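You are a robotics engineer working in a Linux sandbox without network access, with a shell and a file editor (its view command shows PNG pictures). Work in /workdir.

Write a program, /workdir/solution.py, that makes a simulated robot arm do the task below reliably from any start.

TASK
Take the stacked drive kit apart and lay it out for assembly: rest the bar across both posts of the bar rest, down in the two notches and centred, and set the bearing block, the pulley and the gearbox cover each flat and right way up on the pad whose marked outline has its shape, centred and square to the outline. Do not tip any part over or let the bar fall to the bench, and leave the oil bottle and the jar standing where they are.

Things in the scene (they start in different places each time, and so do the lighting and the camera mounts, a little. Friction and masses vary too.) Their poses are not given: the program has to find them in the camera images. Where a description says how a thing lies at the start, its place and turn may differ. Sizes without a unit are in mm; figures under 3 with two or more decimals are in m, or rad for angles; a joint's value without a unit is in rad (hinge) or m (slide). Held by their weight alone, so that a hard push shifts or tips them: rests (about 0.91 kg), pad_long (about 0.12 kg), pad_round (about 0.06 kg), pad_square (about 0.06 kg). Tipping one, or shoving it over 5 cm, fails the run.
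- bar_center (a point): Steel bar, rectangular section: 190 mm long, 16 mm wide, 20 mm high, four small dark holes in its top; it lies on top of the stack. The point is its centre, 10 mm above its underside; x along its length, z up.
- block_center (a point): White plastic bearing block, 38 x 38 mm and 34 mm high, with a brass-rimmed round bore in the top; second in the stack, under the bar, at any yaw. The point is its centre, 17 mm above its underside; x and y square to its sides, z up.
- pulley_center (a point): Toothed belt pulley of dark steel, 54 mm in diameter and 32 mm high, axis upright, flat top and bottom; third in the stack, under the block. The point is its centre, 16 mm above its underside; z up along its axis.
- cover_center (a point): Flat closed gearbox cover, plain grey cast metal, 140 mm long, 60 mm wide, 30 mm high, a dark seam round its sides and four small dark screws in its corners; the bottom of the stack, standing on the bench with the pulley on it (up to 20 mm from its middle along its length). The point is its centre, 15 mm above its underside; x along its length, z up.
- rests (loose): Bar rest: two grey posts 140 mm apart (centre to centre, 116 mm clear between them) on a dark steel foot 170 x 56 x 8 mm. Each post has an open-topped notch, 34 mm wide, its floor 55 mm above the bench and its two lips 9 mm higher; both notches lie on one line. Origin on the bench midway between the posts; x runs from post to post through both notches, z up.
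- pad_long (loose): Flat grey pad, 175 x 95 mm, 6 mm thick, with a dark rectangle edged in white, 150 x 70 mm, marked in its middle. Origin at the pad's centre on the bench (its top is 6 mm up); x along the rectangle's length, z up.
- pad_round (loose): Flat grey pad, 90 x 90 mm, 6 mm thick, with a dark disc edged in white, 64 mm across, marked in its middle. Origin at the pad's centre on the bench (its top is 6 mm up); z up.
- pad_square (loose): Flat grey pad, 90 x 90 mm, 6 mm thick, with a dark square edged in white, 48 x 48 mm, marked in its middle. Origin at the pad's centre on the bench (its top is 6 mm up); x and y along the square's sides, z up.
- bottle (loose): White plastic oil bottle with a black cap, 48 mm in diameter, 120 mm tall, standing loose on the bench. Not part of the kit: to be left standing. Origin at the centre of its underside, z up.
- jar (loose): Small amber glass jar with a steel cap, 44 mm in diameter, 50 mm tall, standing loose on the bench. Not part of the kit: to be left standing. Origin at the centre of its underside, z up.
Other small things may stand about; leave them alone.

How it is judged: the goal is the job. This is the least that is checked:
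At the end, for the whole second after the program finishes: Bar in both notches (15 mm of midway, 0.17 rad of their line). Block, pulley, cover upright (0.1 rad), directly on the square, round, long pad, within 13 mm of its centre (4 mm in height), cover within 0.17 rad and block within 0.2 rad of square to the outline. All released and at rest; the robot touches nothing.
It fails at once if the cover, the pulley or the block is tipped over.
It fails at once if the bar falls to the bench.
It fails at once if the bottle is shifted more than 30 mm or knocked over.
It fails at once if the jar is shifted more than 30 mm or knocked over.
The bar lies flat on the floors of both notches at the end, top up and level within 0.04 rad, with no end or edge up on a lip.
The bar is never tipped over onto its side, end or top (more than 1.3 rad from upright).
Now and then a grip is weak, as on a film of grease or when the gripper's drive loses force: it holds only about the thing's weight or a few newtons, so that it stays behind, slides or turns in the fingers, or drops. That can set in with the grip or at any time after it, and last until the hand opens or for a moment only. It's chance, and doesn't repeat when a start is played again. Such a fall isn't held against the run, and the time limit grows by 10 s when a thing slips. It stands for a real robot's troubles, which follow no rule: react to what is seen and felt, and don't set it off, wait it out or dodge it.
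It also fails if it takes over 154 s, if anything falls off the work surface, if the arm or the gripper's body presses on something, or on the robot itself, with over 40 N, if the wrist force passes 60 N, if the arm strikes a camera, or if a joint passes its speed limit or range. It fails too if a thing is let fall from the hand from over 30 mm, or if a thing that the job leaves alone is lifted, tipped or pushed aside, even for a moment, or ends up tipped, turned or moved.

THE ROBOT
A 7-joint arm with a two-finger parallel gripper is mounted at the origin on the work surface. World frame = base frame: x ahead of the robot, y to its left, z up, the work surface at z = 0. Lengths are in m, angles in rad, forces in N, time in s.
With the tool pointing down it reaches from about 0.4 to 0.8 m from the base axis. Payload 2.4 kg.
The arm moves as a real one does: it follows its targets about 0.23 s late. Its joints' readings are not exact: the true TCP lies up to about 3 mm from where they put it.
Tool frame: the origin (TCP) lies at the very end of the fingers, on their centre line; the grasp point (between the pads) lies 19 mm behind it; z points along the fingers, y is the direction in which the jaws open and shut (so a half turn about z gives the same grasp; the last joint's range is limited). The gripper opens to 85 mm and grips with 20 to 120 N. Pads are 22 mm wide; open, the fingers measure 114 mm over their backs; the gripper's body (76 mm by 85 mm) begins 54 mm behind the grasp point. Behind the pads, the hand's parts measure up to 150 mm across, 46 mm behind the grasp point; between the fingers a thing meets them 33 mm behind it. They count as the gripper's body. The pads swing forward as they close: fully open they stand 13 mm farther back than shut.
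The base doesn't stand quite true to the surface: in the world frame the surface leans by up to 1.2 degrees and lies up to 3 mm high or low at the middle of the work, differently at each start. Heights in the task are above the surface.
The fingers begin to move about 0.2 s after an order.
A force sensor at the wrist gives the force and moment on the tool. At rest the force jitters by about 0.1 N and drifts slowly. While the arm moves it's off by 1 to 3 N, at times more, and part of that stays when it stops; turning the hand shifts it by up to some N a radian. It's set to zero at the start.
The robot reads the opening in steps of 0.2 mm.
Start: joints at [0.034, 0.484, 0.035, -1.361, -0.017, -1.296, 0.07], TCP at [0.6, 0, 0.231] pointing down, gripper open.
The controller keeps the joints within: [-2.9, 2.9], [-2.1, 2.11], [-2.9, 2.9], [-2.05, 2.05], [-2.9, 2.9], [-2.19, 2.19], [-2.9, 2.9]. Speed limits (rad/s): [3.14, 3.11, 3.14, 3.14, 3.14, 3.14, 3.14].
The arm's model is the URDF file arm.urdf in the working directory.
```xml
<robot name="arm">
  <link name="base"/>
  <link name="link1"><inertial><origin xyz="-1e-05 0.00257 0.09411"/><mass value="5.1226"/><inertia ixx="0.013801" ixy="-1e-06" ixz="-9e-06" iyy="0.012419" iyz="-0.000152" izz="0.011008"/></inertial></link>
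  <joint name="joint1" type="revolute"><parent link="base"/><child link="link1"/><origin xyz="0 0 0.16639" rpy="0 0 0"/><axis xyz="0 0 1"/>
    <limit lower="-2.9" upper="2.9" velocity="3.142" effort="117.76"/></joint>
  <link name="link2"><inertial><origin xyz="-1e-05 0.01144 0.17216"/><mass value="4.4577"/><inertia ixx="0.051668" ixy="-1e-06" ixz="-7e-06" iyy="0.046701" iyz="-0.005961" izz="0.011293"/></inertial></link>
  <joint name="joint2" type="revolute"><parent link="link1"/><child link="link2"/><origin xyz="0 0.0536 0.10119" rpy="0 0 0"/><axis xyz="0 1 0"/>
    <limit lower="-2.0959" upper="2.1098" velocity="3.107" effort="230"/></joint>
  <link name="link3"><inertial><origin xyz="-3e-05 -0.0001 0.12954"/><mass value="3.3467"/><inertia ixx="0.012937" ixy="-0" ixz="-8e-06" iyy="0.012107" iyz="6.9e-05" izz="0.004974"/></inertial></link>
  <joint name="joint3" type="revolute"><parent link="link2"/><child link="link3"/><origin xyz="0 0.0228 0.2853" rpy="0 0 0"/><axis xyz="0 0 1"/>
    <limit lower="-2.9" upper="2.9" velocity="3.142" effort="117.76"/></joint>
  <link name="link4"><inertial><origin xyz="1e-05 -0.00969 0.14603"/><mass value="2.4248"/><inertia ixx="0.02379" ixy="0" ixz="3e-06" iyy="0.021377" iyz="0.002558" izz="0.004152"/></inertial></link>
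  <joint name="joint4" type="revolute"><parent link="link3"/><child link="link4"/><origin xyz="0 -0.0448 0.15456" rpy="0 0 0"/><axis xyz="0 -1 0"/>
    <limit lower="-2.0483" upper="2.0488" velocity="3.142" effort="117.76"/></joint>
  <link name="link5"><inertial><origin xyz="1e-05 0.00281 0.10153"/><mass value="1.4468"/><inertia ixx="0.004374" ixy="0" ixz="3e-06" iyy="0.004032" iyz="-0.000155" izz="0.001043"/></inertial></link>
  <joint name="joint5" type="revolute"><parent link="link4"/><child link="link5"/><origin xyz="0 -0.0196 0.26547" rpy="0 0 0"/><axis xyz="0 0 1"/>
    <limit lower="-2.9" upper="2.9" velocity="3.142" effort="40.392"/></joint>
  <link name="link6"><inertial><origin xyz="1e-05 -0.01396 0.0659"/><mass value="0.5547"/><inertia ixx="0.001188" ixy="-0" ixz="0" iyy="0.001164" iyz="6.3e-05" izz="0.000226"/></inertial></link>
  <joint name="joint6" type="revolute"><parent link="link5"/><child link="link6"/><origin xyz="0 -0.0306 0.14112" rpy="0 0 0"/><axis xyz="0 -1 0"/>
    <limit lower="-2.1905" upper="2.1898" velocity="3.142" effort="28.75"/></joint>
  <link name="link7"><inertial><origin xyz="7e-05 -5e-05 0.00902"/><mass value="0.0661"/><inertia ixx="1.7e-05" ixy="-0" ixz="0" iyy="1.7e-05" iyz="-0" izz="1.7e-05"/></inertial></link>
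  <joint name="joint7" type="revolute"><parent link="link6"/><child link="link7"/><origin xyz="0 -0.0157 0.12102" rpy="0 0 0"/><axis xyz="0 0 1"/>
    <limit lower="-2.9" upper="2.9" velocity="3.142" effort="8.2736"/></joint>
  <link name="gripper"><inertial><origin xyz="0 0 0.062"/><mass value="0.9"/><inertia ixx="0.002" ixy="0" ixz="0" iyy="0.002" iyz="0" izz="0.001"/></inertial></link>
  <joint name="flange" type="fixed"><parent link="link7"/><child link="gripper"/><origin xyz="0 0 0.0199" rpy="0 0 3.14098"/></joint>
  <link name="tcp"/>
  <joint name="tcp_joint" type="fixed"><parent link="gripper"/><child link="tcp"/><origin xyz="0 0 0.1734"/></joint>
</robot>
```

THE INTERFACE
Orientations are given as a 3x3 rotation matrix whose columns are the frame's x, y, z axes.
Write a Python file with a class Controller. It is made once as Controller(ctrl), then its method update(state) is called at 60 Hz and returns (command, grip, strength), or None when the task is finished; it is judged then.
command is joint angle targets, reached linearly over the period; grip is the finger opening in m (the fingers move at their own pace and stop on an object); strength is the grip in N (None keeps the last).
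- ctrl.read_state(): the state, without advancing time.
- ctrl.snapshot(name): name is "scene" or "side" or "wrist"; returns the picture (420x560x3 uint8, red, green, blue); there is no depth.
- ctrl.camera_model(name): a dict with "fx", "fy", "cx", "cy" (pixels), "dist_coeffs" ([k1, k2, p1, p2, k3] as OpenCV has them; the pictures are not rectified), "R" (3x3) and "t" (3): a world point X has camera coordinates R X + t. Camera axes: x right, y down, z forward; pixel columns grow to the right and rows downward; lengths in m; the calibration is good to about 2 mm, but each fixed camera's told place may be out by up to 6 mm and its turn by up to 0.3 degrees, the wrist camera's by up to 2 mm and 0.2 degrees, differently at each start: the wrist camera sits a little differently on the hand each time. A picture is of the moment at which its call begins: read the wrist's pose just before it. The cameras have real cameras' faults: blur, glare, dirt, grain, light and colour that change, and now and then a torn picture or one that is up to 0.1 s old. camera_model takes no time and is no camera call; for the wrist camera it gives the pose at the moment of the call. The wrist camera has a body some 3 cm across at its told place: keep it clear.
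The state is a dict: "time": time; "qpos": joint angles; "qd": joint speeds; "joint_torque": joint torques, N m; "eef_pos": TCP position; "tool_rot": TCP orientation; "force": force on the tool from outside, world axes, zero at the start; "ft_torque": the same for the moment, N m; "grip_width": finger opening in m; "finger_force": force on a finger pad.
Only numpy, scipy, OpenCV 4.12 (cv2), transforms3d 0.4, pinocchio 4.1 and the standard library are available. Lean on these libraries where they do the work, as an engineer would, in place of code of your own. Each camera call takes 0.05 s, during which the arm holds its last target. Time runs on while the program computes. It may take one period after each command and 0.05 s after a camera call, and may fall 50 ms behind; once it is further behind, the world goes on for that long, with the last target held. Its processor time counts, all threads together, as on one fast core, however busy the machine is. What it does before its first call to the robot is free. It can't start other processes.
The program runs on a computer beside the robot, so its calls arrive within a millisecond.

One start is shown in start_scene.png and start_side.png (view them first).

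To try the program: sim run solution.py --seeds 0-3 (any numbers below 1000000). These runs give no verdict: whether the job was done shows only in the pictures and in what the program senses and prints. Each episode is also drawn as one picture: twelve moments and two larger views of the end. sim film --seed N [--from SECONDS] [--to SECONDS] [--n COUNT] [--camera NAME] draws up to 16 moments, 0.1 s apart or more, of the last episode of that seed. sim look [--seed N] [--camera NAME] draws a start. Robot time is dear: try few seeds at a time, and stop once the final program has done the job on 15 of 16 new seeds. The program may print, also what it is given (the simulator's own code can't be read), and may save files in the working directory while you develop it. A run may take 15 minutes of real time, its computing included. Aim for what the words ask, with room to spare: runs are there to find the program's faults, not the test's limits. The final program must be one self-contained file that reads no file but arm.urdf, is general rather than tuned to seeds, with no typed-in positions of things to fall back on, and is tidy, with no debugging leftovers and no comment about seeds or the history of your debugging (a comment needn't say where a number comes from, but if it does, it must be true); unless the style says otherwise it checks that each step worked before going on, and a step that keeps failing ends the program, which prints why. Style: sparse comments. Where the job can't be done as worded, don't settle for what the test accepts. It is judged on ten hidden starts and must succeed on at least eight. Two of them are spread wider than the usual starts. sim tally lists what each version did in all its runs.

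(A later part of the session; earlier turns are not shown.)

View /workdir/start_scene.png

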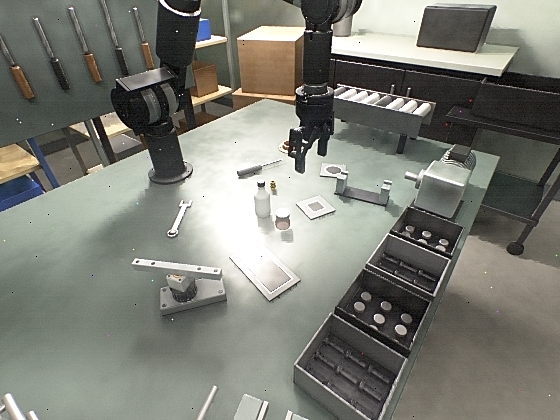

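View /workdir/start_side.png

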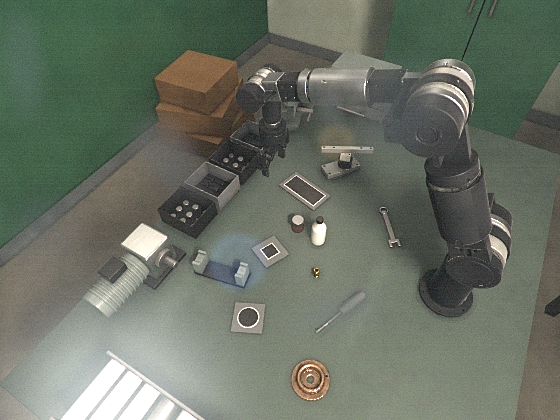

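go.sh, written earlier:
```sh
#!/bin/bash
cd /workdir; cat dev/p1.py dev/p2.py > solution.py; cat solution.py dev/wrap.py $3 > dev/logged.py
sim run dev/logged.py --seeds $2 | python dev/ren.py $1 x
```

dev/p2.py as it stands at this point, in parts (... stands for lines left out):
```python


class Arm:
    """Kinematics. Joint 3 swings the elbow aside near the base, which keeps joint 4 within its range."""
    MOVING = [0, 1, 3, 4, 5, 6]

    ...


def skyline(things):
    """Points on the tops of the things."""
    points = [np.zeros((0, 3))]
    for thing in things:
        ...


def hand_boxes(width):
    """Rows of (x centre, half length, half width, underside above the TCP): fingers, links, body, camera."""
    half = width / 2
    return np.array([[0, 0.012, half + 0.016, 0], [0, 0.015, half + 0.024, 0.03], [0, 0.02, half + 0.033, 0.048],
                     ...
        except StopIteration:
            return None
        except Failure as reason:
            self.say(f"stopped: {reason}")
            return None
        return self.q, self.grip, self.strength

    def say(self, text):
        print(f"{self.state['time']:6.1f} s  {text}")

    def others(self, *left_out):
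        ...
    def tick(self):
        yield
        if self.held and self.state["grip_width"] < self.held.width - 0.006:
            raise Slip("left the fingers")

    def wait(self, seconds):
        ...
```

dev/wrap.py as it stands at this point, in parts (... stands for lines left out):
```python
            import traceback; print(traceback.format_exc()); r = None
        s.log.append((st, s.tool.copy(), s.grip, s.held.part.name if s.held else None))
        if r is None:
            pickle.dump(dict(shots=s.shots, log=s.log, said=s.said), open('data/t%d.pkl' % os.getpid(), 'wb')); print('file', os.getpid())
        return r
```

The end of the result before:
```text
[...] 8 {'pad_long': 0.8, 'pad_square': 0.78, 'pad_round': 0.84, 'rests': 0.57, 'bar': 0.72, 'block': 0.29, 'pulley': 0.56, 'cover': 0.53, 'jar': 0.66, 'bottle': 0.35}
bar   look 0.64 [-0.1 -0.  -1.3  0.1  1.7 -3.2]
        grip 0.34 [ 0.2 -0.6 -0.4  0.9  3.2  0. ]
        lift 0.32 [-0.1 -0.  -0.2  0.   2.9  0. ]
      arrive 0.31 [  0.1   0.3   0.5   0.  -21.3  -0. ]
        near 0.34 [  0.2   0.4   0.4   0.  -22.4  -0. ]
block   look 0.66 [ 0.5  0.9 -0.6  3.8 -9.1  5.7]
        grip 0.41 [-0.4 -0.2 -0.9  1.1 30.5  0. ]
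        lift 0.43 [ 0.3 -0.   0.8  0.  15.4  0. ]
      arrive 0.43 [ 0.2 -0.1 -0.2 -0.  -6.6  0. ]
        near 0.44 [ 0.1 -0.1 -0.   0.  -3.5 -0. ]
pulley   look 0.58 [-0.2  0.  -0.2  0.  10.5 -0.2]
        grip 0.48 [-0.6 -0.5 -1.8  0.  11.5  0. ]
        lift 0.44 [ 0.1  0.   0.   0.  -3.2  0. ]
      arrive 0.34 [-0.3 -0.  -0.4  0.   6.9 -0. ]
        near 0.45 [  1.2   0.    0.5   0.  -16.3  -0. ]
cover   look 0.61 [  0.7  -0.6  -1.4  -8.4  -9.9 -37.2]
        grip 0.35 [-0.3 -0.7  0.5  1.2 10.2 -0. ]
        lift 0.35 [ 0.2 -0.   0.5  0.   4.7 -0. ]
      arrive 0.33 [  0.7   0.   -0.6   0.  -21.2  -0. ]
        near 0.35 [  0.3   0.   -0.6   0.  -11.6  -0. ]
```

```bash
cd /workdir; sed -i 's/disc(110)/disc(120)/' dev/p1.py; cat > dev/p2.py <<'E'


# ---------------------------------------------------------------- planning

FLIP = np.diag([1.0, -1, -1, 1])
TRANSIT = 0.16


def swing(reach):
    """Joint 3 swings the elbow aside near the base, which keeps joint 4 within its range."""
    return -0.28 * np.logaddexp(0, (0.52 - reach) / 0.05)


def wrist_angle(pose):
    """Roughly the last joint's angle."""
    return azimuth(pose) - pose[..., 3] + 0.08 + 0.8 * swing(radius(pose))


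class Arm:
    MOVING = [0, 1, 3, 4, 5, 6]

    def __init__(self):
        self.model = pin.buildModelFromUrdf("arm.urdf")
        self.data = self.model.createData()
        self.tcp = self.model.getFrameId("tcp")
        self.limit = self.model.upperPositionLimit - 0.03

    def solve(self, tool, q, swing_offset=0.0):
        q = q.copy()
        q[2] = swing(radius(tool[:2, 3])) + swing_offset
        for _ in range(60):
            J = pin.computeFrameJacobian(self.model, self.data, q, self.tcp, pin.LOCAL_WORLD_ALIGNED)[:, self.MOVING]
            now = pin.updateFramePlacement(self.model, self.data, self.tcp)
            error = np.r_[tool[:3, 3] - now.translation, pin.log3(tool[:3, :3] @ now.rotation.T)]
            if np.abs(error).max() < 1e-5:
                if np.all(np.abs(q) < self.limit):
                    return q
                break
            step = np.linalg.solve(J.T @ J + 1e-6 * np.eye(6), J.T @ error)
            q[self.MOVING] += step / max(1, np.abs(step).max() / 0.4)
        raise Failure(f"the arm cannot reach {np.round(tool[:3, 3], 3)}")


def path(start, end, u, bow=0.0):
    """Poses along an arc about the base, bowed sideways by `bow`."""
    poses = start + u[:, None] * (end - start)
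    reach, angle = ((1 - u) * f(start) + u * f(end) for f in (radius, azimuth))
    chord = (end - start)[:2] / (radius(end - start) + 1e-9)
    poses[:, :2] = reach[:, None] * np.c_[np.cos(angle), np.sin(angle)]
    poses[:, :2] += bow * np.sin(np.pi * u)[:, None] * [-chord[1], chord[0]]
    return poses


def at_height(pose, z):
    return np.r_[pose[:2], z, pose[3:]]


def rim(polygon):
    return np.concatenate([start + along * np.arange(0, length, 0.008)[:, None]
                           for start, along, length in zip(polygon, *sides(polygon))])


def skyline(things):
    """Points on the tops of the things."""
    points = []
    for thing in things:
        for outline, _, top in thing.solids:
            edge, middle = rim(outline), outline.mean(0)
            flat = np.r_[edge, (edge[::2] + middle) / 2, [middle]]
            points.append(apply(matrix(thing.pose), np.c_[flat, np.full(len(flat), top)]))
    return np.concatenate(points)


def fence(things):
    """Points standing in for whatever is on the bench round the patch that the things take up."""
    points = skyline(things)[:, :2]
    points = (points[ConvexHull(points).vertices, None] + disc(90)[::2]).reshape(-1, 2)
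    edge = rim(points[ConvexHull(points).vertices])
    return np.c_[edge, np.full(len(edge), 0.1)]


def hand_boxes(width):
    """Rows of (x centre, half length, half width, underside above the TCP): fingers, links, body, camera."""
    half = width / 2
    return np.array([[0, 0.012, half + 0.016, 0], [0, 0.015, half + 0.024, 0.03], [0, 0.02, half + 0.033, 0.048],
                     [0, 0.02, 0.076, 0.06], [0, 0.04, 0.045, 0.07], [0.05, 0.05, 0.022, 0.124]])


def gaps(poses, boxes, points):
    """Level and upright gaps between the boxes, carried at each pose, and the points: [pose, box, point]."""
    poses = np.atleast_2d(poses)
    dx, dy, dz = (points[:, i] - poses[:, i, None, None] for i in range(3))
    c, s = (f(poses[:, 3, None, None]) for f in (np.cos, np.sin))
    centre, length, width, under = boxes.T[:, :, None]
    x, y = np.abs(c * dx + s * dy - centre) - length, np.abs(c * dy - s * dx) - width
    return np.where((x > 0) & (y > 0), np.hypot(x, y), np.maximum(x, y)), under - dz


def room(pose, boxes, points):
    return np.maximum(*gaps(pose, boxes, points)).min(initial=1)


class Step:
    """A part and its target, in mm: the height it is set down at, its size, and the fingertips' height on it."""

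    def __init__(self, part, target, seat, length, width, tip):
        self.part, self.target = part, target
        self.seat, self.length, self.width, self.tip = seat * MM, length * MM, width * MM, tip * MM
        self.long = length > width
        self.opening = self.width + 0.02

    def goal(self):
        return at_height(self.target.pose, self.seat)

    def seated(self):
        off = compose(inverse(self.goal()), self.part.pose)
        turn = wrap(off[3], self.part.period) if self.part.period else 0
        sway = abs(off[1]) + abs(turn) * self.length / 2
        return radius(off) < 0.005 and sway < 0.006 and abs(turn) < 0.08 and abs(off[2]) < 0.004 and tilt(off) < 0.04


def choose_grasp(step, things, border, hand_yaw):
    """The hand's poses for picking and placing that leave most room, and the part's pose in the hand."""
    boxes, points = hand_boxes(step.opening), skyline(things)

    def options(pose, offset, tip):
        for turn in np.arange(-24, 25) * (step.part.period or np.pi / 8):
            if abs(wrist_angle(pose) - turn) < 2.6:
                facing = compose(pose, level(0, 0, 0, turn))
                hand = compose(np.r_[facing[:5], 0], offset)
                free = room(hand, boxes, points[points[:, 2] > hand[2] - offset[2] + tip - 0.002])
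                cramp = np.maximum(1 - np.array([free, room(hand, boxes, border)]) / 0.03, 0)
                yield cramp ** 2 @ [8, 0.6] + 10 * abs(facing[5]) + 0.1 * abs(wrist_angle(hand)), free, hand

    plans = []
    for shift in (0, 0.015, -0.015, 0.03, -0.03) if step.long else (0,):
        for higher in (0, 0.006):
            tip = step.tip + higher
            offset = level(shift, 0, tip - tip_setback(step.width), 0)
            places = list(options(step.goal(), offset, tip))
            for cost_a, free_a, pick in options(step.part.pose, offset, tip):
                for cost_b, free_b, place in places:
                    cost = cost_a + cost_b + 0.3 * abs(pick[3] - place[3]) + 0.15 * abs(pick[3] - hand_yaw)
                    plans.append((cost + 60 * abs(shift) + 200 * higher, min(free_a, free_b), pick, place, offset))
    _, free, pick, place, offset = min(plans, key=lambda plan: plan[0])
    if free < -0.004:
        raise Failure(f"there is no room for the hand to move the {step.part.name}")
    return pick, place, -offset


def choose_route(step, grasp, start, end, things, border):
    """The height and bow of the carry: clear of everything, low, and over as little as can be."""
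    boxes = np.r_[[[grasp[0], step.length / 2, step.width / 2, grasp[2]]], hand_boxes(step.width)]
    points = np.r_[skyline(things), border]
    routes = []
    for bow in (0, 0.05, -0.05, 0.1, -0.1, 0.16, -0.16):
        poses = path(at_height(start, 0), at_height(end, 0), np.linspace(0, 1, 36), bow)
        reach = radius(poses)
        if bow and (reach.min() < 0.4 or reach.max() > max(0.68, *reach[[0, -1]]) or np.abs(wrist_angle(poses)).max() > 2.7):
            continue
        side, up = gaps(poses, boxes, points)
        z = max(np.where(side < 0.02, 0.018 - up, 0).max(), 0.055 - grasp[2], start[2] + 0.018)
        over = np.where(side[1:, 0] < 0.02, 0.02 + points[:, 2], 0).max(1)
        routes.append((3 * z + radius(np.diff(poses, axis=0)) @ (0.3 + 25 * over), z, bow))
    return min(routes)[1:]


# ---------------------------------------------------------------- the job

class Failure(Exception):
    pass


class Slip(Exception):
    """The part is no longer in the hand."""


class Hold:
    def __init__(self, width, place):
        self.width, self.last_felt = width, place


def tool_of(state):
    return pin.SE3(np.array(state["tool_rot"]), np.array(state["eef_pos"])).homogeneous


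class Controller:
    SURVEY = [(-0.4, 0.62, 0.3), (-0.85, 0.5, -0.3), (-0.4, 0.44, -0.5), (0, 0.52, 0),
              (0.4, 0.44, 0.5), (0.85, 0.5, 0.3), (0.4, 0.62, -0.3)]  # azimuth, reach, turn of the hand
    IN_REACH = Grid((0.05, -0.7), (0.84, 0.7), 0.003)
    FIRM, GENTLE = 45, 22

    def __init__(self, ctrl):
        self.arm, self.rig, self.things = Arm(), Rig(), make_things()
        t = self.things
        self.steps = [Step(t["bar"], t["rests"], seat=55, length=190, width=16, tip=4),
                      Step(t["block"], t["pad_square"], seat=6, length=38, width=38, tip=6),
                      Step(t["pulley"], t["pad_round"], seat=6, length=54, width=54, tip=6),
                      Step(t["cover"], t["pad_long"], seat=6, length=140, width=60, tip=6)]
        self.ctrl, self.state = ctrl, ctrl.read_state()
        self.q, self.tool, self.yaw = np.array(self.state["qpos"]), tool_of(self.state), 0.0
        self.grip, self.strength, self.hold = OPEN, self.FIRM, None
        self.border, self.slips = None, 0
        self.program = self.run()

    def update(self, state):
        self.state = state
        try:
            next(self.program)
        except StopIteration:
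            return None
        except Failure as reason:
            self.say(f"stopped: {reason}")
            return None
        return self.q, self.grip, self.strength

    def say(self, text):
        print(f"{self.state['time']:6.1f} s  {text}")

    def others(self, *left_out):
        return [t for t in self.things.values() if t.pose is not None and t not in left_out]

    # -- moving

    def hand(self, tool=None):
        """The TCP's commanded pose (or the given tool's) in the bench frame, with z up."""
        pose = pose_of(np.linalg.inv(self.rig.bench) @ (self.tool if tool is None else tool) @ FLIP)
        pose[3] = self.yaw + wrap(pose[3] - self.yaw)
        return pose

    def actual(self):
        return self.hand(tool_of(self.state))

    def command(self, pose, swing_offset=0.0):
        tool = self.rig.bench @ matrix(pose) @ FLIP
        self.q, self.tool, self.yaw = self.arm.solve(tool, self.q, swing_offset), tool, pose[3]

    def tick(self):
        yield
        if self.hold:
            if self.state["grip_width"] < 0.5 * self.hold.width:
                raise Slip("left the fingers")
            if self.state["finger_force"] > 0:
                self.hold.last_felt = self.actual()

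    def wait(self, seconds):
        for _ in range(round(seconds * 60)):
            yield from self.tick()

    def settle(self):
        yield from self.wait(0.25)
        for _ in range(60):
            if np.abs(self.state["qpos"] - self.q).max() < 0.004:
                break
            yield from self.tick()
        yield from self.wait(0.12)

    def move(self, end, speed=0.6, accel=2.5, bow=0.0):
        start = self.hand()
        offset = self.q[2] - swing(radius(self.tool[:2, 3]))
        marks = np.linspace(0, 1, 13)
        poses, joints = path(start, end, marks, bow), [self.q]
        for u, pose in zip(marks[1:], poses[1:]):
            joints.append(self.arm.solve(self.rig.bench @ matrix(pose) @ FLIP, joints[-1], offset * (1 - u)))
        length = np.linalg.norm(np.diff(poses[:, :3], axis=0), axis=1).sum() + 0.06 * np.abs(end - start)[3:].sum()
        turn = 12 * np.abs(np.diff(joints, axis=0)).max()
        seconds = max(1.875 * length / speed, np.sqrt(5.8 * length / accel), 1.875 * turn / 2.0, 0.1)
        t = np.linspace(0, 1, int(seconds * 60) + 1)[1:]
        shares = t ** 3 * (10 - 15 * t + 6 * t * t)
        for u, pose in zip(shares, path(start, end, shares, bow)):
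            self.command(pose, offset * (1 - u))
            yield from self.tick()

    def travel(self, pose):
        if self.hand()[2] < TRANSIT - 0.005:
            yield from self.move(at_height(self.hand(), TRANSIT))
        yield from self.move(pose)

    def descend(self, lowest, expected=None):
        """Goes straight down, creeping near the expected height of contact; True if it met something."""
        readings = []
        for _ in range(6):
            yield from self.tick()
            readings.append(self.state["force"][2])
        pose, speed = self.hand(), 0.0
        creep_from = lowest if expected is None else expected + 0.005
        while pose[2] > lowest:
            speed = min(speed + 0.4 / 60, 0.09, 0.008 + np.sqrt(0.5 * max(pose[2] - creep_from, 0)))
            pose[2] -= speed / 60
            self.command(pose)
            yield from self.tick()
            z = self.actual()[2]
            if self.hold and self.state["grip_width"] < self.hold.width - 0.002:
                pose[2], speed = z + 0.01, 0.0
                self.command(pose)
                yield from self.wait(0.6)
                self.hold.width = self.state["grip_width"]
            elif self.state["force"][2] - np.mean(readings) > (5 if z < creep_from - 0.001 else 11):
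                self.command(at_height(pose, z + 0.08 * speed))
                return True
        return False

    def set_grip(self, width):
        self.grip = width
        yield from self.wait(0.35)
        widths = []
        while len(widths) < 8 or (np.ptp(widths[-8:]) > 0.0005 and len(widths) < 120):
            widths.append(self.state["grip_width"])
            yield from self.tick()

    def let_go(self, step):
        self.hold, self.strength = None, self.FIRM
        yield from self.set_grip(step.opening)
        yield from self.move(at_height(self.hand(), max(TRANSIT, self.hand()[2])), speed=0.3)
        self.grip = OPEN

    # -- looking

    def picture(self):
        state, camera = self.ctrl.read_state(), self.ctrl.camera_model("wrist")
        return View(self.ctrl.snapshot("wrist"), camera, state, self.rig)

    def view_from(self, pose):
        yield from self.travel(pose)
        yield from self.settle()
        return self.picture()

    def look(self, spot, yaw, aside, rise=0.08):
        """A picture of a spot, from above it and `aside` to the hand's left."""
        yaw = azimuth(spot) + np.clip(yaw - azimuth(spot), -2.0, 1.6)
        pose = compose(level(*spot[:3], yaw), level(-0.04, aside, max(rise, TRANSIT - spot[2]), 0))
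        pose[:2] *= np.clip(radius(pose), 0.38, 0.75 - 0.4 * (pose[2] - TRANSIT)) / radius(pose)
        return (yield from self.view_from(pose))

    def overview(self):
        views = []
        for angle, reach, turn in self.SURVEY:
            pose = level(reach * np.cos(angle), reach * np.sin(angle), 0.31, angle + turn)
            views.append((yield from self.view_from(pose)))
        return views

    def locate(self, thing, views, z, grid, plausible):
        """Finds a standing thing, taking closer pictures for as long as it is in doubt."""
        enough = 0.27 if thing.name == "bottle" else 0.36
        for aside in (0.07, -0.07, 0, None):
            starts = [pose for pose in search(thing, views, grid, z, 10) if plausible(pose)][:4]
            if not starts:
                break
            found = fits(thing, starts, views, self.others(thing), [0.01, 0.01, 0.004, 0.1, 0, 0])
            score, pose = found[0]
            rivals = [p for s, p in found if s > 0.8 * score and radius(p - pose) > 0.02]
            self.say(f"{thing.name} {np.round(pose[:4], 4)} {np.round([f[0] for f in found], 2)}")
            if score > (enough if aside is not None else 0.7 * enough) and not (rivals and aside is not None):
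                thing.pose = at_height(pose, z)
                return
            for spot in [pose] + rivals[:1] if aside is not None else []:
                views.append((yield from self.look(spot[:3] + [0, 0, thing.height], azimuth(spot), aside, 0.14)))
        raise Failure(f"cannot find the {thing.name}")

    def survey(self):
        views = [self.picture()] + (yield from self.overview())
        t = self.things

        def apart(pose):
            return all(radius(pose - other.pose) > 0.06 for other in self.others())

        for name in ("pad_long", "pad_round", "pad_square"):
            yield from self.locate(t[name], views, 0, self.IN_REACH, apart)
        calibrate(self.rig, self.others(), views)
        yield from self.locate(t["bar"], views, 0.096, self.IN_REACH, apart)
        stack = t["bar"].pose
        yield from self.locate(t["cover"], views, 0, Grid(stack[:2] - 0.12, stack[:2] + 0.12, 0.002),
                               lambda pose: radius(pose - stack) < 0.05)
        yield from self.locate(t["rests"], views, 0, self.IN_REACH, apart)
        calibrate(self.rig, self.others(), views)
        for name in ("jar", "bottle"):
            yield from self.locate(t[name], views, 0, self.IN_REACH, apart)
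        self.border = fence(self.others(t["bar"]))
        t["block"].pose, t["pulley"].pose = at_height(stack, 0.062), at_height(stack, 0.03)

    def ledges(self, part, pose):
        """Heights at which the part could lie flat near the pose."""
        near = [o for o in self.others(part) if radius(o.pose - pose) < o.radius + part.radius]
        return np.unique(np.round([0] + [o.pose[2] + top for o in near for _, _, top in o.solids], 3))

    def fit_part(self, step, starts, views):
        """The best of the poses lying flat on something, unless a leaning one fits clearly better."""
        part, others = step.part, self.others(step.part)
        pose = fits(part, starts, views, others, [0.005, 0.005, 0.005, 0.1, 0, 0])[0][1]
        z = min(self.ledges(part, pose), key=lambda ledge: abs(ledge - pose[2]))
        flat = fits(part, [level(*pose[:2], z, pose[3])], views, others, [0.005, 0.005, 0.002, 0.1, 0, 0])[0]
        if abs(flat[1][2] - z) < 0.004:
            flat[1][2] = z
        pitches = (0, 0.12, -0.12, 0.28, -0.28) if step.long and flat[0] < 0.5 else (0,)
        leans = [compose(pose, [0, 0, 0, 0, pitch, 0]) for pitch in pitches]
        leaning = fits(part, leans, views, others, [0.005, 0.005, 0.008, 0.1, 0.15, 0.02 if step.long else 0.15])[0]
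        return leaning if leaning[0] > flat[0] + 0.06 and tilt(leaning[1]) > 0.03 else flat

    def inspect(self, step, guess):
        """Looks closely for the part near the guess; True if it is there."""
        part, views = step.part, []
        yaw = self.yaw + wrap(guess[3] - self.yaw, part.period) if step.long else self.yaw
        grid = Grid(guess[:2] - part.radius - 0.04, guess[:2] + part.radius + 0.04, 0.0015 + 0.0005 * step.long)
        for asides, rise, enough in (((0.055, -0.035), 0.08, 0.42), ((-0.1, 0.11), 0.12, 0.33)):
            for aside in asides:
                views.append((yield from self.look(guess[:3] + [0, 0, part.height], yaw, aside, rise)))
            score, pose = self.fit_part(step, [guess] + search(part, views, grid, guess[2], 2), views)
            self.say(f"{part.name} {np.round(pose, 4)} was {np.round(guess[:4], 4)} {score:.2f}")
            if score > enough:
                part.pose = pose
                self.check_target(step, views)
                return True
            if score < 0.2:
                break
        return False

    def check_target(self, step, views):
        target = step.target
        if radius(step.part.pose - target.pose) < 0.12:
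            score, pose = fits(target, [target.pose], views, self.others(target), [0.003, 0.003, 0, 0.03, 0, 0])[0]
            self.say(f"{target.name} {np.round(1000 * (pose - target.pose)[:4], 1)} {score:.2f}")
            if score > 0.25:
                target.pose = pose

    def hunt(self, step, spot):
        """Searches for a part that is not where it was: round the spot, then over the whole bench."""
        part, views = step.part, []
        part.pose = None
        for aside in (0.09, -0.09, 0):
            views.append((yield from self.look(at_height(spot, 0.02), self.yaw, aside, 0.24)))
        near = Grid(spot[:2] - 0.22, spot[:2] + 0.22, 0.0025)
        heights = [z for z in self.ledges(part, spot) if 0.02 < z < 0.1] + [0.003]
        starts = [pose for z in heights for pose in search(part, views, near, z, 3)]
        starts += search(part, views[-1:], near, 0.015, 2)
        for everywhere in (False, True):
            if everywhere:
                views += yield from self.overview()
                starts = [pose for z in heights for pose in search(part, views, self.IN_REACH, z, 4)]
            found = fits(part, starts, views, self.others(part), [0.01, 0.01, 0.01, 0.1, 0.1 * step.long, 0])
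            self.say(f"hunt {[(round(s, 2), np.round(p[:4], 3)) for s, p in found[:4]]}")
            guess = found[0][1]
            for pose in [guess] + [p for s, p in found if s > 0.25 and radius(p - guess) > 0.05][:1]:
                if (yield from self.inspect(step, pose)):
                    return
        raise Failure(f"cannot find the {part.name} lying the right way up")

    def find(self, step):
        if not (yield from self.inspect(step, step.part.pose)):
            yield from self.hunt(step, step.part.pose)

    def in_hand(self, step, grasp, usual=0.0):
        """(agreement, pose in the hand); tries slid and turned poses if the agreement is less than usual."""
        view = self.picture()
        hand, spread = self.hand(view.tool), [0.004, 0.0005, 0.004, 0.003, 0.1, 0]
        score, pose = fits(step.part, [compose(hand, grasp)], [view], [], spread)[0]
        if score < 0.7 * usual:
            view = self.picture()
            hand = self.hand(view.tool)
            starts = [compose(compose(hand, [0, 0, -slide, 0, pitch, 0]), grasp)
                      for slide in (0, 0.005, 0.01, 0.016, 0.022) for pitch in (0, 0.2, -0.2)]
            found = fits(step.part, starts, [view], [], spread)[0]
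            if found[0] > score + 0.15 * usual:
                score, pose = found
        seen = compose(inverse(hand), pose)
        self.say(f"in hand {np.round(1000 * (seen - grasp), 0)} {score:.2f} ff {self.state['finger_force']:.1f}")
        return score, seen

    # -- handling

    def set_down(self, step, lowest, expected):
        self.strength = self.GENTLE
        touched = yield from self.descend(lowest, expected)
        self.say(f"touched {touched} {1000 * (self.actual()[2] - expected):.1f}")
        yield from self.wait(0.2)
        yield from self.let_go(step)

    def transfer(self, step):
        """One try at moving the part to its target; leaves the part's pose at where it should now be."""
        part, things = step.part, self.others(step.part)
        pick, place, grasp = choose_grasp(step, things, self.border, self.yaw)
        z, bow = choose_route(step, grasp, pick, place, things, self.border)
        self.say(f"grasp {np.round(grasp[:3], 3)} yaws {pick[3]:.2f} {place[3]:.2f} route {z:.3f} {bow}")
        self.grip = step.opening
        yield from self.travel(at_height(pick, TRANSIT))
        yield from self.move(at_height(pick, pick[2] + part.height + 0.004), speed=0.3, accel=1.5)
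        yield from self.wait(0.2)
        blocked = yield from self.descend(pick[2])
        if not blocked:
            yield from self.settle()
            yield from self.set_grip(0)
        width = self.state["grip_width"]
        if blocked or not -0.005 < width - step.width < 0.002:
            self.say(f"no proper grip on the {part.name} (opening {width / MM:.0f} mm)")
            yield from self.let_go(step)
            return
        self.hold = Hold(width, pick)
        usual, gripped = self.in_hand(step, grasp)

        yield from self.move(level(*pick[:2], z, pick[3]), speed=0.2, accel=0.8)
        yield from self.wait(0.3)
        score, seen = self.in_hand(step, gripped, usual)
        if np.linalg.norm((seen - gripped)[:3]) > 0.004 or abs(seen[4] - gripped[4]) > 0.08 or score < 0.5 * usual:
            self.say(f"the {part.name} shifted in the fingers: setting it back down")
            self.slips += 1
            yield from self.set_down(step, pick[2], pick[2] + max(gripped[2] - seen[2], 0))
            return

        yield from self.move(at_height(place, z), speed=0.35, accel=0.8, bow=bow)
        yield from self.settle()
        score, seen = self.in_hand(step, gripped, usual)
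        shift, expected = seen - gripped, place[2]
        if score < 0.5 * usual:
            if self.state["finger_force"] == 0:
                raise Slip("is not in the hand")
            expected += part.height
        elif np.linalg.norm(shift[:3]) > 0.003 or abs(shift[4]) > 0.06:
            self.say(f"the {part.name} shifted in the fingers: allowing for it")
            shift[4] = np.clip(shift[4], -0.35, 0.35)
            allowed = compose(compose(place, grasp), inverse(grasp + shift * [1, 0, 1, 0, 1, 0]))
            expected = max(allowed[2], place[2])
            yield from self.move(at_height(allowed, max(z, expected + 0.01)), speed=0.1, accel=0.5)
            yield from self.settle()
        yield from self.set_down(step, place[2] - 0.004, expected)
        part.pose = compose(place, grasp)

    def carry_out(self, step):
        yield from self.find(step)
        for _ in range(5):
            if step.seated():
                break
            try:
                yield from self.transfer(step)
            except Slip as slip:
                self.say(f"the {step.part.name} {slip}")
                self.slips += 1
                spot = self.hold.last_felt
                yield from self.let_go(step)
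                yield from self.hunt(step, spot)
            else:
                yield from self.find(step)
        if not step.seated():
            raise Failure(f"the {step.part.name} is still not in its place after five tries")
        self.say(f"the {step.part.name} is in its place")

    def run(self):
        yield from self.survey()
        at_risk = []
        for i, step in enumerate(self.steps):
            slips = self.slips
            yield from self.carry_out(step)
            if self.slips > slips:
                at_risk = self.steps[:i]
        for step in at_risk:
            if self.state["time"] < 135:
                yield from self.carry_out(step)
        self.say("done")
E
cat > dev/wrap.py <<'E'


import os, pickle
np.set_printoptions(suppress=True, linewidth=200)
_Base = Controller
class _Spy:
    def __init__(s, c, owner): s.c, s.o = c, owner
    def read_state(s): s.st = s.c.read_state(); return s.st
    def camera_model(s, n): s.cam = s.c.camera_model(n); return s.cam
    def snapshot(s, n):
        im = s.c.snapshot(n); o = s.o
        o.shots.append(dict(name=n, cam=s.cam, st=s.st, img=im, tag='hold' if o.hold else '', rig=o.rig.values.copy(),
                            poses={k: None if t.pose is None else t.pose.copy() for k, t in o.things.items()}))
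        return im
class Controller(_Base):
    def __init__(s, ctrl):
        s.shots, s.log, s.said = [], [], []
        super().__init__(_Spy(ctrl, s))
    def say(s, t):
        s.said.append((s.state['time'], t)); super().say(t)
    def update(s, st):
        try: r = super().update(st)
        except Exception:
            import traceback; print(traceback.format_exc()); r = None
        s.log.append((st, s.tool.copy(), s.grip, bool(s.hold), s.strength))
        if r is None:
            pickle.dump(dict(shots=s.shots, log=s.log, said=s.said), open('data/t%d.pkl' % os.getpid(), 'wb')); print('file', os.getpid())
        return r
E
dev/go.sh f 0,6,20,21
```

```text
seed 0: ran (110.0 s, 14.55 s of it while the program computed)
  peaks (forces smoothed over 0.04 s; joint_speed as a share of its limit): {'wrist_N': 15.66, 'joint_speed': 0.52}
  printed:
       9.8 s  pad_long [0.578  0.1739 0.0021 0.2123] [0.3  0.19 0.18 0.12]
      12.1 s  pad_long [0.5779 0.1744 0.0018 0.2179] [0.35 0.19 0.18 0.12]
      14.3 s  pad_long [0.5776 0.1761 0.0073 0.221 ] [0.48 0.19 0.18 0.12]
      14.3 s  pad_round [ 0.2815 -0.3214  0.0044  0.    ] [0.55 0.13 0.13 0.05]
      14.3 s  pad_square [ 0.4897 -0.2761  0.0038  0.9724] [0.63 0.26 0.25 0.14]
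      14.3 s  bar [0.3946 0.3994 0.0999 1.4846] [0.34 0.23 0.21 0.21]
      19.3 s  bar [0.3948 0.3991 0.1001 1.4816] [0.41 0.23 0.21 0.21]
      19.3 s  cover [0.3833 0.3829 0.0026 1.0714] [0.43 0.28 0.24 0.11]
      19.3 s  rests [ 0.5031 -0.0411  0.0012  3.0902] [0.52 0.27 0.26 0.15]
      19.3 s  jar [ 0.4999 -0.1214  0.0004  0.    ] [0.61 0.29 0.2  0.14]
      19.3 s  bottle [0.7032 0.0473 0.0024 0.    ] [0.44 0.2  0.16 0.1 ]
      25.7 s  bar [ 0.3963  0.3999  0.096   1.4796 -0.      0.    ] was [0.3962 0.4    0.096  1.4801] 0.40
      28.6 s  bar [ 0.3961  0.3999  0.096   1.4794 -0.      0.    ] was [0.3962 0.4    0.096  1.4801] 0.49
      28.6 s  grasp [-0.    -0.    -0.004] yaws 1.48 -0.05 route 0.122 0
      31.8 s  in hand [  1.  -0.   1.  -1. -39.   0.] 0.24 ff 48.1
      32.4 s  the bar left the fingers
      36.7 s  hunt [(np.float64(0.5), array([0.396, 0.4  , 0.097, 1.485])), (np.float64(0.38), array([0.393, 0.365, 0.097, 1.485])), (np.float64(0.35), array([0.399, 0.434, 0.097, 1.487])), (np.float64(0.31), array([0.27 , 0.251, 0.035, 1.185]))]
      40.9 s  bar [ 0.396   0.3996  0.096   1.485  -0.      0.    ] was [0.3957 0.3996 0.0972 1.4852] 0.49
      40.9 s  grasp [-0.    -0.    -0.004] yaws 1.49 -0.05 route 0.122 0
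      43.8 s  in hand [  1.  -0.   1.  -1. -38.   0.] 0.24 ff 48.1
      44.5 s  in hand [ 0. -0.  1.  0. -7. -0.] 0.24 ff 46.7
      47.9 s  in hand [-0. -0.  0. -0.  2.  0.] 0.29 ff 46.7
      49.9 s  touched True -0.7
      53.1 s  bar [ 0.5037 -0.0423  0.055  -0.0458  0.      0.    ] was [ 0.5041 -0.0419  0.055  -0.0489] 0.60
      53.1 s  rests [ 0.1 -0.3  0.  -2.4] 0.49
      53.1 s  the bar is in its place
      56.9 s  block [ 0.3941  0.4002  0.062   0.7897 -0.      0.    ] was [0.3962 0.4    0.062  1.4801] 0.30
      59.2 s  block [ 0.3941  0.4002  0.062   0.7898 -0.      0.    ] was [0.3962 0.4    0.062  1.4801] 0.40
      59.2 s  grasp [-0.    -0.    -0.005] yaws -0.78 -0.60 route 0.098 0.05
      62.2 s  in hand [-1. -0.  0.  0.  1. -0.] 0.22 ff 46.9
      63.0 s  in hand [ -1.  -0.  -3.  -0. -36.   0.] 0.14 ff 45.3
      67.8 s  in hand [-0. -0. -1.  0. -1.  0.] 0.36 ff 45.3
      70.0 s  touched True -1.3
      73.6 s  block [ 0.4896 -0.2773  0.006  -0.592   0.      0.    ] was [ 0.4911 -0.2777  0.006  -0.5991] 0.53
      73.6 s  pad_square [-0.  -0.2  0.  -2.3] 0.70
      73.6 s  the block is in its place
      77.7 s  pulley [ 0.3925  0.3997  0.03    0.     -0.      0.    ] was [0.3962 0.4    0.03   1.4801] 0.55
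      77.7 s  grasp [-0.    -0.    -0.002] yaws -0.39 -0.40 route 0.095 -0.05
      80.5 s  in hand [-1. -0.  1.  0. 31. -0.] 0.31 ff 47.8
      81.5 s  in hand [  0.  -0.  -0.   0. -23.   0.] 0.36 ff 47.5
      86.1 s  in hand [  1.  -0.  -0.  -0. -27.  -0.] 0.35 ff 47.5
      88.2 s  touched True -0.3
      92.0 s  pulley [ 0.2807 -0.3247  0.006   0.     -0.      0.    ] was [ 0.2815 -0.3242  0.006  -0.3986] 0.49
      92.0 s  pad_round [1.1 0.2 0.  0. ] 0.60
      92.0 s  the pulley is in its place
      96.3 s  cover [ 0.3847  0.384   0.      1.0729 -0.      0.    ] was [0.3848 0.3831 0.     1.0733] 0.58
      96.3 s  grasp [-0.    -0.    -0.001] yaws 1.07 0.23 route 0.070 0
      99.5 s  in hand [-0. -1.  1. -0. -5.  0.] 0.32 ff 53.0
     100.5 s  in hand [ 0. -0. -0.  0. -7. -0.] 0.33 ff 50.7
     102.8 s  in hand [-0. -0.  2. -0. 26.  0.] 0.33 ff 50.6
     104.7 s  touched True -0.3
     108.2 s  cover [ 0.5781  0.1748  0.006   0.2238 -0.      0.    ] was [0.5787 0.176  0.006  0.2263] 0.59
     108.2 s  pad_long [ 0.2 -0.2  0.  -1. ] 0.64
     108.2 s  the cover is in its place
     108.2 s  done
    file 27819
seed 6: ran (127.86 s, 9.76 s of it while the program computed)
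  peaks (forces smoothed over 0.04 s; joint_speed as a share of its limit): {'wrist_N': 15.84, 'joint_speed': 0.58}
  printed:
       9.8 s  pad_long [0.3742 0.3828 0.0107 2.9659] [0.61 0.16 0.16 0.11]
       9.8 s  pad_round [0.6177 0.1121 0.0061 0.    ] [0.67 0.16 0.16 0.07]
       9.8 s  pad_square [0.5925 0.2467 0.0065 0.4084] [0.63 0.32]
       9.8 s  bar [0.4898 0.094  0.0967 1.7871] [0.63 0.46 0.46 0.29]
       9.8 s  cover [0.4833 0.0985 0.0006 1.3216] [0.43 0.23 0.09 0.09]
       9.8 s  rests [ 0.5401 -0.3835 -0.0017  3.0987] [0.45 0.23 0.2  0.18]
       9.8 s  jar [ 0.5231 -0.1458  0.0002  0.    ] [0.62 0.17 0.09 0.07]
       9.8 s  bottle [ 0.3694 -0.3161  0.0003  0.    ] [0.31 0.09]
      18.2 s  bar [ 0.4874  0.0938  0.096   1.7864 -0.      0.    ] was [0.4884 0.0947 0.096  1.7869] 0.57
      18.2 s  grasp [-0.    -0.    -0.004] yaws -1.36 -0.04 route 0.120 -0.16
      21.2 s  in hand [  1.  -1.  -0.  -0. -30.   0.] 0.30 ff 47.6
      21.9 s  in hand [-0. -0. -0.  0.  0. -0.] 0.31 ff 45.8
      25.6 s  in hand [ 0.  0.  1.  1. -6. -0.] 0.28 ff 45.8
      27.4 s  touched True 0.7
      30.7 s  bar [ 0.5399 -0.3833  0.055  -0.0375  0.      0.    ] was [ 0.5399 -0.383   0.055  -0.0422] 0.64
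      30.7 s  rests [ 1.2  0.3  0.  -1.5] 0.41
      30.7 s  the bar is in its place
      34.4 s  block [ 0.4842  0.0968  0.062   0.5189 -0.      0.    ] was [0.4884 0.0947 0.062  1.7869] 0.64
      34.4 s  grasp [-0.    -0.    -0.005] yaws 0.52 0.42 route 0.085 0
      37.2 s  in hand [-1. -0. -1.  0. 32.  0.] 0.36 ff 46.5
      37.9 s  in hand [  0.  -0.  -0.   0. -11.   0.] 0.34 ff 45.1
      39.5 s  in hand [  0.  -0.  -1.   0. -27.   0.] 0.29 ff 45.1
      41.5 s  touched True -0.1
      45.0 s  block [ 0.5924  0.2467  0.006   0.4287 -0.      0.    ] was [0.592  0.2469 0.006  0.4163] 0.64
      45.0 s  pad_square [ 0.7 -0.   0.   1.1] 0.61
      45.0 s  the block is in its place
      47.4 s  pulley [ 0.4833  0.0961  0.03    0.     -0.      0.    ] was [0.4884 0.0947 0.03   1.7869] 0.40
      49.7 s  pulley [ 0.4832  0.0962  0.03    0.     -0.      0.    ] was [0.4884 0.0947 0.03   1.7869] 0.46
      49.7 s  grasp [-0.    -0.    -0.002] yaws 0.39 0.39 route 0.057 0
      52.7 s  in hand [-0. -0. -1. -0.  6.  0.] 0.30 ff 47.3
      53.5 s  in hand [-1. -0. -0.  0. 15.  0.] 0.32 ff 47.4
      54.9 s  in hand [-0. -0. -0.  0. 10.  0.] 0.30 ff 47.3
      56.6 s  touched True 0.0
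      60.1 s  pulley [ 0.6204  0.1129  0.0062  0.     -0.0695  0.0317] was [0.6177 0.1125 0.006  0.3856] 0.40
      62.2 s  pulley [ 0.6203  0.113   0.0058  0.3856 -0.0854  0.005 ] was [0.6177 0.1125 0.006  0.3856] 0.43
      62.2 s  pad_round [ 0.6 -0.1  0.   0. ] 0.73
      62.2 s  grasp [-0.    -0.    -0.002] yaws 0.39 0.39 route 0.057 0
      65.4 s  in hand [ 1. -0.  2.  0.  4. -0.] 0.29 ff 49.4
      66.4 s  in hand [-3. -0. -2. -0. 53.  0.] 0.17 ff 47.8
      67.0 s  in hand [-3. -0. -2. -0. 55. -0.] 0.18 ff 47.8
      67.0 s  the pulley shifted in the fingers: allowing for it
      69.6 s  touched True -1.3
      73.1 s  pulley [ 0.6202  0.112   0.006   0.3856 -0.      0.    ] was [0.6183 0.1123 0.006  0.3856] 0.36
      75.2 s  pulley [ 0.6204  0.1128  0.0058  0.     -0.0569  0.0293] was [0.6183 0.1123 0.006  0.3856] 0.46
      75.2 s  pad_round [ 0.1 -0.1  0.   0. ] 0.72
      75.2 s  grasp [-0.    -0.    -0.002] yaws 0.39 0.39 route 0.057 0
      78.4 s  in hand [ 1. -0.  2. -0. 20.  0.] 0.29 ff 49.2
      79.3 s  in hand [-2. -0. -9.  0. 20.  0.] 0.23 ff 52.1
      79.3 s  the pulley shifted in the fingers: setting it back down
      81.0 s  touched True -0.3
      84.5 s  pulley [ 0.6203  0.112   0.006   0.     -0.      0.    ] was [0.6204 0.1128 0.0058 0.    ] 0.38
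      86.6 s  pulley [ 0.6198  0.1118  0.006   0.     -0.      0.    ] was [0.6204 0.1128 0.0058 0.    ] 0.39
      86.6 s  pad_round [-0.   0.1  0.   0. ] 0.72
      86.6 s  the pulley is in its place
      89.5 s  cover [ 0.4836  0.0994  0.      1.3274 -0.      0.    ] was [0.4829 0.0988 0.     1.3232] 0.58
      89.5 s  grasp [-0.    -0.    -0.001] yaws 1.33 -0.17 route 0.058 0.05
      92.8 s  in hand [-1. -1.  1. -1. 30.  0.] 0.25 ff 50.6
      93.5 s  the cover left the fingers
      98.9 s  hunt [(np.float64(0.59), array([ 0.481,  0.1  , -0.001,  1.331])), (np.float64(0.59), array([ 0.481,  0.1  , -0.001,  1.33 ])), (np.float64(0.21), array([0.45 , 0.148, 0.003, 2.904])), (np.float64(0.21), array([ 0.538,  0.087, -0.001,  1.326]))]
     101.7 s  cover [ 0.4815  0.0999  0.      1.3287 -0.      0.    ] was [ 0.4808  0.0999 -0.0009  1.3306] 0.56
     101.7 s  grasp [-0.    -0.    -0.001] yaws 1.33 -0.17 route 0.058 0.05
     104.9 s  in hand [-1. -0.  1.  0. 17. -0.] 0.26 ff 50.2
     105.9 s  in hand [-0. -0.  0.  1.  5.  0.] 0.22 ff 49.5
     108.5 s  in hand [ 0. -0.  0.  0. -3.  0.] 0.20 ff 49.4
     110.2 s  touched True 0.3
     113.8 s  cover [ 0.3719  0.3816  0.006   2.9711 -0.      0.    ] was [ 0.3736  0.383   0.006  -0.1742] 0.57
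     113.8 s  pad_long [ 0.7 -1.7  0.   1.2] 0.52
     113.8 s  the cover is in its place
     117.9 s  bar [ 0.5398 -0.3833  0.055  -0.0369  0.      0.    ] was [ 0.5399 -0.3833  0.055  -0.0375] 0.55
     117.9 s  rests [-0.1  0.1  0.   0.2] 0.40
     117.9 s  the bar is in its place
     122.2 s  block [ 0.5922  0.2463  0.006   0.4293 -0.      0.    ] was [0.5924 0.2467 0.006  0.4287] 0.67
     122.2 s  pad_square [-0.1 -0.4  0.  -0.3] 0.63
     122.2 s  the block is in its place
     124.0 s  pulley [ 0.6197  0.1111  0.006   0.     -0.      0.    ] was [0.6198 0.1118 0.006  0.    ] 0.40
     126.1 s  pulley [ 0.6195  0.111   0.006   0.     -0.      0.    ] was [0.6198 0.1118 0.006  0.    ] 0.37
     126.1 s  pad_round [-0.2 -0.4  0.   0. ] 0.74
     126.1 s  the pulley is in its place
     126.1 s  done
    file 27816
seed 20: ran (120.79 s, 8.79 s of it while the program computed)
  peaks (forces smoothed over 0.04 s; joint_speed as a share of its limit): {'wrist_N': 18.46, 'joint_speed': 0.58}
  printed:
       9.8 s  pad_long [0.599  0.2464 0.0022 0.4776] [0.71 0.25 0.21 0.2 ]
       9.8 s  pad_round [0.5431 0.064  0.0047 0.    ] [0.69 0.42 0.21 0.15]
       9.8 s  pad_square [ 0.3538 -0.3061  0.0072  1.2827] [0.67]
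       9.8 s  bar [ 0.6066 -0.0948  0.0953  2.3796] [0.65 0.49 0.48 0.19]
       9.8 s  cover [ 0.6095 -0.0907 -0.0012  1.3753] [0.48 0.3  0.29 0.21]
       9.8 s  rests [ 0.4183  0.2841 -0.0002  2.8899] [0.57 0.26 0.24 0.16]
       9.8 s  jar [ 0.5115 -0.1255  0.0001  0.    ] [0.69 0.27 0.23 0.09]
       9.8 s  bottle [ 0.5939 -0.27    0.0011  0.    ] [0.38 0.18 0.09]
      18.1 s  bar [ 0.6057 -0.0945  0.096   2.3793 -0.      0.    ] was [ 0.6059 -0.0941  0.096   2.3802] 0.64
      18.1 s  grasp [-0.    -0.    -0.004] yaws -0.76 -0.25 route 0.122 0.05
      21.1 s  in hand [-0. -0.  0. -0.  8.  0.] 0.34 ff 47.8
      21.8 s  in hand [ 0. -0.  1.  0.  4.  0.] 0.34 ff 46.3
      24.6 s  in hand [-0. -0.  1.  0.  3.  0.] 0.36 ff 46.3
      26.5 s  touched True -0.1
      29.8 s  bar [ 0.4173  0.2831  0.055  -0.2443  0.      0.    ] was [ 0.4176  0.284   0.055  -0.2502] 0.66
      29.8 s  rests [ 0.3 -0.9  0.   0.9] 0.48
      29.8 s  the bar is in its place
      32.9 s  block [ 0.6053 -0.0984  0.062   0.4137 -0.      0.    ] was [ 0.6059 -0.0941  0.062   2.3802] 0.69
      32.9 s  grasp [-0.    -0.    -0.005] yaws 0.41 -0.28 route 0.085 0
      35.8 s  in hand [-1. -0. -1. -0. 25. -0.] 0.37 ff 46.7
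      36.5 s  in hand [ 0. -0.  0.  0. -6.  0.] 0.42 ff 45.5
      38.9 s  in hand [ 0. -0.  0.  0. -8.  0.] 0.38 ff 45.5
      40.9 s  touched True 0.1
      44.6 s  block [ 0.3547 -0.3079  0.006  -0.2754  0.      0.    ] was [ 0.3545 -0.3078  0.006  -0.2793] 0.69
      44.6 s  pad_square [ 0.6  0.2  0.  -1.3] 0.66
      44.6 s  the block is in its place
      47.4 s  pulley [ 0.6066 -0.098   0.03    0.     -0.      0.    ] was [ 0.6059 -0.0941  0.03    2.3802] 0.60
      47.4 s  grasp [-0.    -0.    -0.002] yaws 0.00 -0.00 route 0.057 0
      50.3 s  in hand [-0. -0. -1.  0. -3.  0.] 0.38 ff 48.9
      51.0 s  in hand [ 0. -0. -1. -1. -2.  0.] 0.06 ff 13.3
      51.0 s  the pulley shifted in the fingers: setting it back down
      51.1 s  the pulley left the fingers
      55.8 s  hunt [(np.float64(0.62), array([ 0.606, -0.089,  0.031,  0.   ])), (np.float64(0.61), array([ 0.606, -0.089,  0.031,  0.   ])), (np.float64(0.57), array([ 0.549,  0.055, -0.005,  0.   ])), (np.float64(0.33), array([0.551, 0.047, 0.007, 0.   ]))]
      58.0 s  pulley [ 0.6059 -0.0891  0.03    0.     -0.      0.    ] was [ 0.606  -0.0887  0.0313  0.    ] 0.55
      58.0 s  grasp [-0.    -0.    -0.002] yaws 0.00 -0.00 route 0.057 0
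      60.8 s  in hand [-0. -0. -1.  0. -1.  0.] 0.40 ff 49.0
      61.5 s  in hand [-0. -0. -0.  0.  0. -0.] 0.41 ff 47.5
      63.0 s  in hand [-0. -0. -0.  0.  1. -0.] 0.35 ff 47.5
      64.1 s  touched True 6.0
      67.6 s  pulley [ 0.5456  0.0632  0.0073  0.     -0.0772 -0.0061] was [ 0.5434  0.0634  0.006  -0.0018] 0.53
      67.6 s  pad_round [ 0.2 -0.6  0.   0. ] 0.70
      67.6 s  grasp [-0.    -0.    -0.002] yaws 0.00 -0.00 route 0.057 0
      70.6 s  in hand [ 1. -0.  1.  0. 15.  0.] 0.39 ff 48.0
      71.5 s  in hand [-3. -0. -3. -0. 48. -0.] 0.28 ff 47.4
      71.5 s  the pulley shifted in the fingers: setting it back down
      73.3 s  touched True -0.7
      76.8 s  pulley [ 0.5457  0.0629  0.0073 -0.0001 -0.0637  0.0025] was [0.5456 0.0632 0.0073 0.    ] 0.52
      76.8 s  pad_round [ 0. -0.  0.  0.] 0.69
      76.8 s  grasp [-0.    -0.    -0.002] yaws -0.00 -0.00 route 0.057 0
      79.7 s  in hand [ 1. -0.  0.  0. 17.  0.] 0.40 ff 48.5
      80.7 s  in hand [-3. -0. -2.  0. 41. -0.] 0.33 ff 47.4
      81.2 s  in hand [-3. -0. -2. -0. 47.  0.] 0.35 ff 47.4
      81.2 s  the pulley shifted in the fingers: allowing for it
      83.6 s  touched True -0.7
      87.2 s  pulley [ 0.5453  0.0624  0.006  -0.0018  0.      0.    ] was [ 0.5436  0.0628  0.006  -0.0018] 0.51
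      87.2 s  pad_round [0. 0. 0. 0.] 0.69
      87.2 s  the pulley is in its place
      90.2 s  cover [ 0.6095 -0.0891  0.      1.3796 -0.      0.    ] was [ 0.6091 -0.09    0.      1.375 ] 0.60
      90.2 s  grasp [-0.015 -0.    -0.001] yaws 1.38 0.48 route 0.094 0
      93.5 s  in hand [-2. -0.  3. -0. 55.  0.] 0.31 ff 53.2
      94.7 s  in hand [  2.  -0.  -2.   0. -50.   0.] 0.29 ff 51.2
      97.2 s  in hand [ 0. -0.  1. -0.  8. -0.] 0.28 ff 51.1
      99.2 s  touched True 0.6
     102.8 s  cover [ 0.5977  0.245   0.006   0.4842 -0.      0.    ] was [0.5988 0.2465 0.006  0.4829] 0.64
     102.8 s  pad_long [ 0.5 -0.3  0.   1.7] 0.67
     102.8 s  the cover is in its place
     105.8 s  bar [ 0.4173  0.2831  0.055   2.8973 -0.      0.    ] was [ 0.4173  0.2831  0.055  -0.2443] 0.67
     105.8 s  rests [-0.   0.   0.   0.4] 0.46
     105.8 s  the bar is in its place
     109.5 s  block [ 0.3566 -0.3097  0.0063  1.2952  0.0335 -0.0679] was [ 0.3547 -0.3079  0.006  -0.2754] 0.69
     109.5 s  pad_square [-0.  -0.1  0.  -0.4] 0.65
     109.5 s  grasp [-0.    -0.    -0.005] yaws -0.27 -0.28 route 0.060 0
     112.4 s  in hand [ 1. -0.  1.  0. 13.  0.] 0.45 ff 47.2
     113.4 s  in hand [-3. -0. -2.  0. 53.  0.] 0.38 ff 45.1
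     114.0 s  in hand [-0. -0. -0.  0.  9.  0.] 0.37 ff 45.1
     115.4 s  touched True 1.7
     119.2 s  block [ 0.3534 -0.3073  0.006   1.3082 -0.      0.    ] was [ 0.355  -0.3077  0.006  -0.281 ] 0.68
     119.2 s  pad_square [ 0. -0.  0.  1.] 0.65
     119.2 s  the block is in its place
     119.2 s  done
    file 27817
seed 21: ran (74.44 s, 7.92 s of it while the program computed)
  peaks (forces smoothed over 0.04 s; joint_speed as a share of its limit): {'wrist_N': 12.93, 'joint_speed': 0.54}
  printed:
       9.8 s  pad_long [ 0.5846 -0.2348  0.0051  2.7507] [0.71 0.25 0.2  0.09]
       9.8 s  pad_round [ 0.4331 -0.434   0.0103  0.    ] [0.76 0.22 0.2  0.16]
       9.8 s  pad_square [ 0.5472 -0.0616  0.0044  0.1956] [0.68 0.33 0.19 0.16]
       9.8 s  bar [0.5776 0.0884 0.0951 0.8109] [0.74 0.57 0.57 0.13]
       9.8 s  cover [ 0.5704  0.0884 -0.0014  0.1378] [0.54 0.32 0.21 0.16]
       9.8 s  rests [ 0.5782  0.3683 -0.0013  3.0417] [0.62 0.34 0.23 0.15]
       9.8 s  jar [ 0.3485 -0.2133 -0.0003  0.    ] [0.65 0.27 0.26 0.09]
       9.8 s  bottle [0.3949 0.2988 0.0002 0.    ] [0.43 0.28 0.11 0.09]
      18.2 s  bar [ 0.5778  0.0886  0.096   0.8109 -0.      0.    ] was [0.5775 0.0881 0.096  0.8112] 0.69
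      18.2 s  grasp [-0.    -0.    -0.004] yaws 0.81 -0.10 route 0.118 0.05
      21.1 s  in hand [  1.   0.   0.  -0. -12.   0.] 0.38 ff 48.0
      21.8 s  in hand [  0.  -0.  -0.   0. -11.  -0.] 0.38 ff 46.7
      24.1 s  in hand [  0.  -0.   0.   1. -12.  -0.] 0.39 ff 46.7
      25.7 s  touched True 0.9
      28.9 s  bar [ 0.5784  0.3676  0.055  -0.0968  0.      0.    ] was [ 0.5782  0.3682  0.055  -0.1004] 0.73
      28.9 s  rests [0.5 0.2 0.  1.7] 0.56
      28.9 s  the bar is in its place
      31.6 s  block [ 0.5741  0.0872  0.062   0.5862 -0.      0.    ] was [0.5775 0.0881 0.062  0.8112] 0.67
      31.6 s  grasp [-0.    -0.    -0.005] yaws 0.59 0.20 route 0.085 0
      34.6 s  in hand [-0. -0.  1.  0. 35.  0.] 0.42 ff 46.7
      35.3 s  in hand [ 1. -0.  1.  0.  2.  0.] 0.42 ff 45.6
      36.8 s  in hand [ 1. -0.  1.  0.  3.  0.] 0.40 ff 45.4
      38.8 s  touched True -0.1
      42.3 s  block [ 0.5466 -0.0615  0.006   0.1991 -0.      0.    ] was [ 0.5468 -0.0613  0.006   0.2021] 0.64
      42.3 s  pad_square [0.5 0.1 0.  0.2] 0.71
      42.3 s  the block is in its place
      44.7 s  pulley [ 0.575   0.0889  0.03    0.8112 -0.      0.    ] was [0.5775 0.0881 0.03   0.8112] 0.58
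      44.7 s  grasp [-0.    -0.    -0.002] yaws 0.03 -0.00 route 0.057 0.05
      47.5 s  in hand [-0. -0. -1.  0.  6.  0.] 0.48 ff 48.9
      48.3 s  in hand [ 0. -0.  0. -0. -2. -0.] 0.48 ff 47.5
      51.9 s  in hand [ 1. -0.  1.  0. -3. -0.] 0.41 ff 47.5
      53.8 s  touched True -1.3
      57.4 s  pulley [ 0.4337 -0.433   0.006  -0.0025  0.      0.    ] was [ 0.4336 -0.4334  0.006  -0.0025] 0.54
      57.4 s  pad_round [1.  0.2 0.  0. ] 0.71
      57.4 s  the pulley is in its place
      60.9 s  cover [ 0.5709  0.0887  0.      0.1349 -0.      0.    ] was [0.5703 0.0882 0.     0.1366] 0.68
      60.9 s  grasp [-0.    -0.    -0.001] yaws 0.13 -0.39 route 0.059 -0.05
      64.1 s  in hand [-1. -0.  0.  0. 13.  0.] 0.42 ff 53.8
      65.1 s  in hand [ 0. -0.  0.  1. -6.  0.] 0.40 ff 51.7
      67.4 s  in hand [ 1. -0.  1.  0. -5.  0.] 0.36 ff 51.7
      69.2 s  touched True -0.2
      72.6 s  cover [ 0.5854 -0.2339  0.006   2.7486 -0.      0.    ] was [ 0.585  -0.2341  0.006  -0.3906] 0.58
      72.6 s  pad_long [ 0.3 -0.   0.   0.1] 0.63
      72.6 s  the cover is in its place
      72.6 s  done
    file 27815
seed 0 drawn, picture: /workdir/pics/film_23_0.png
seed 6 drawn, picture: /workdir/pics/film_23_6.png
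seed 20 drawn, picture: /workdir/pics/film_23_20.png
seed 21 drawn, picture: /workdir/pics/film_23_21.png
4 run
```

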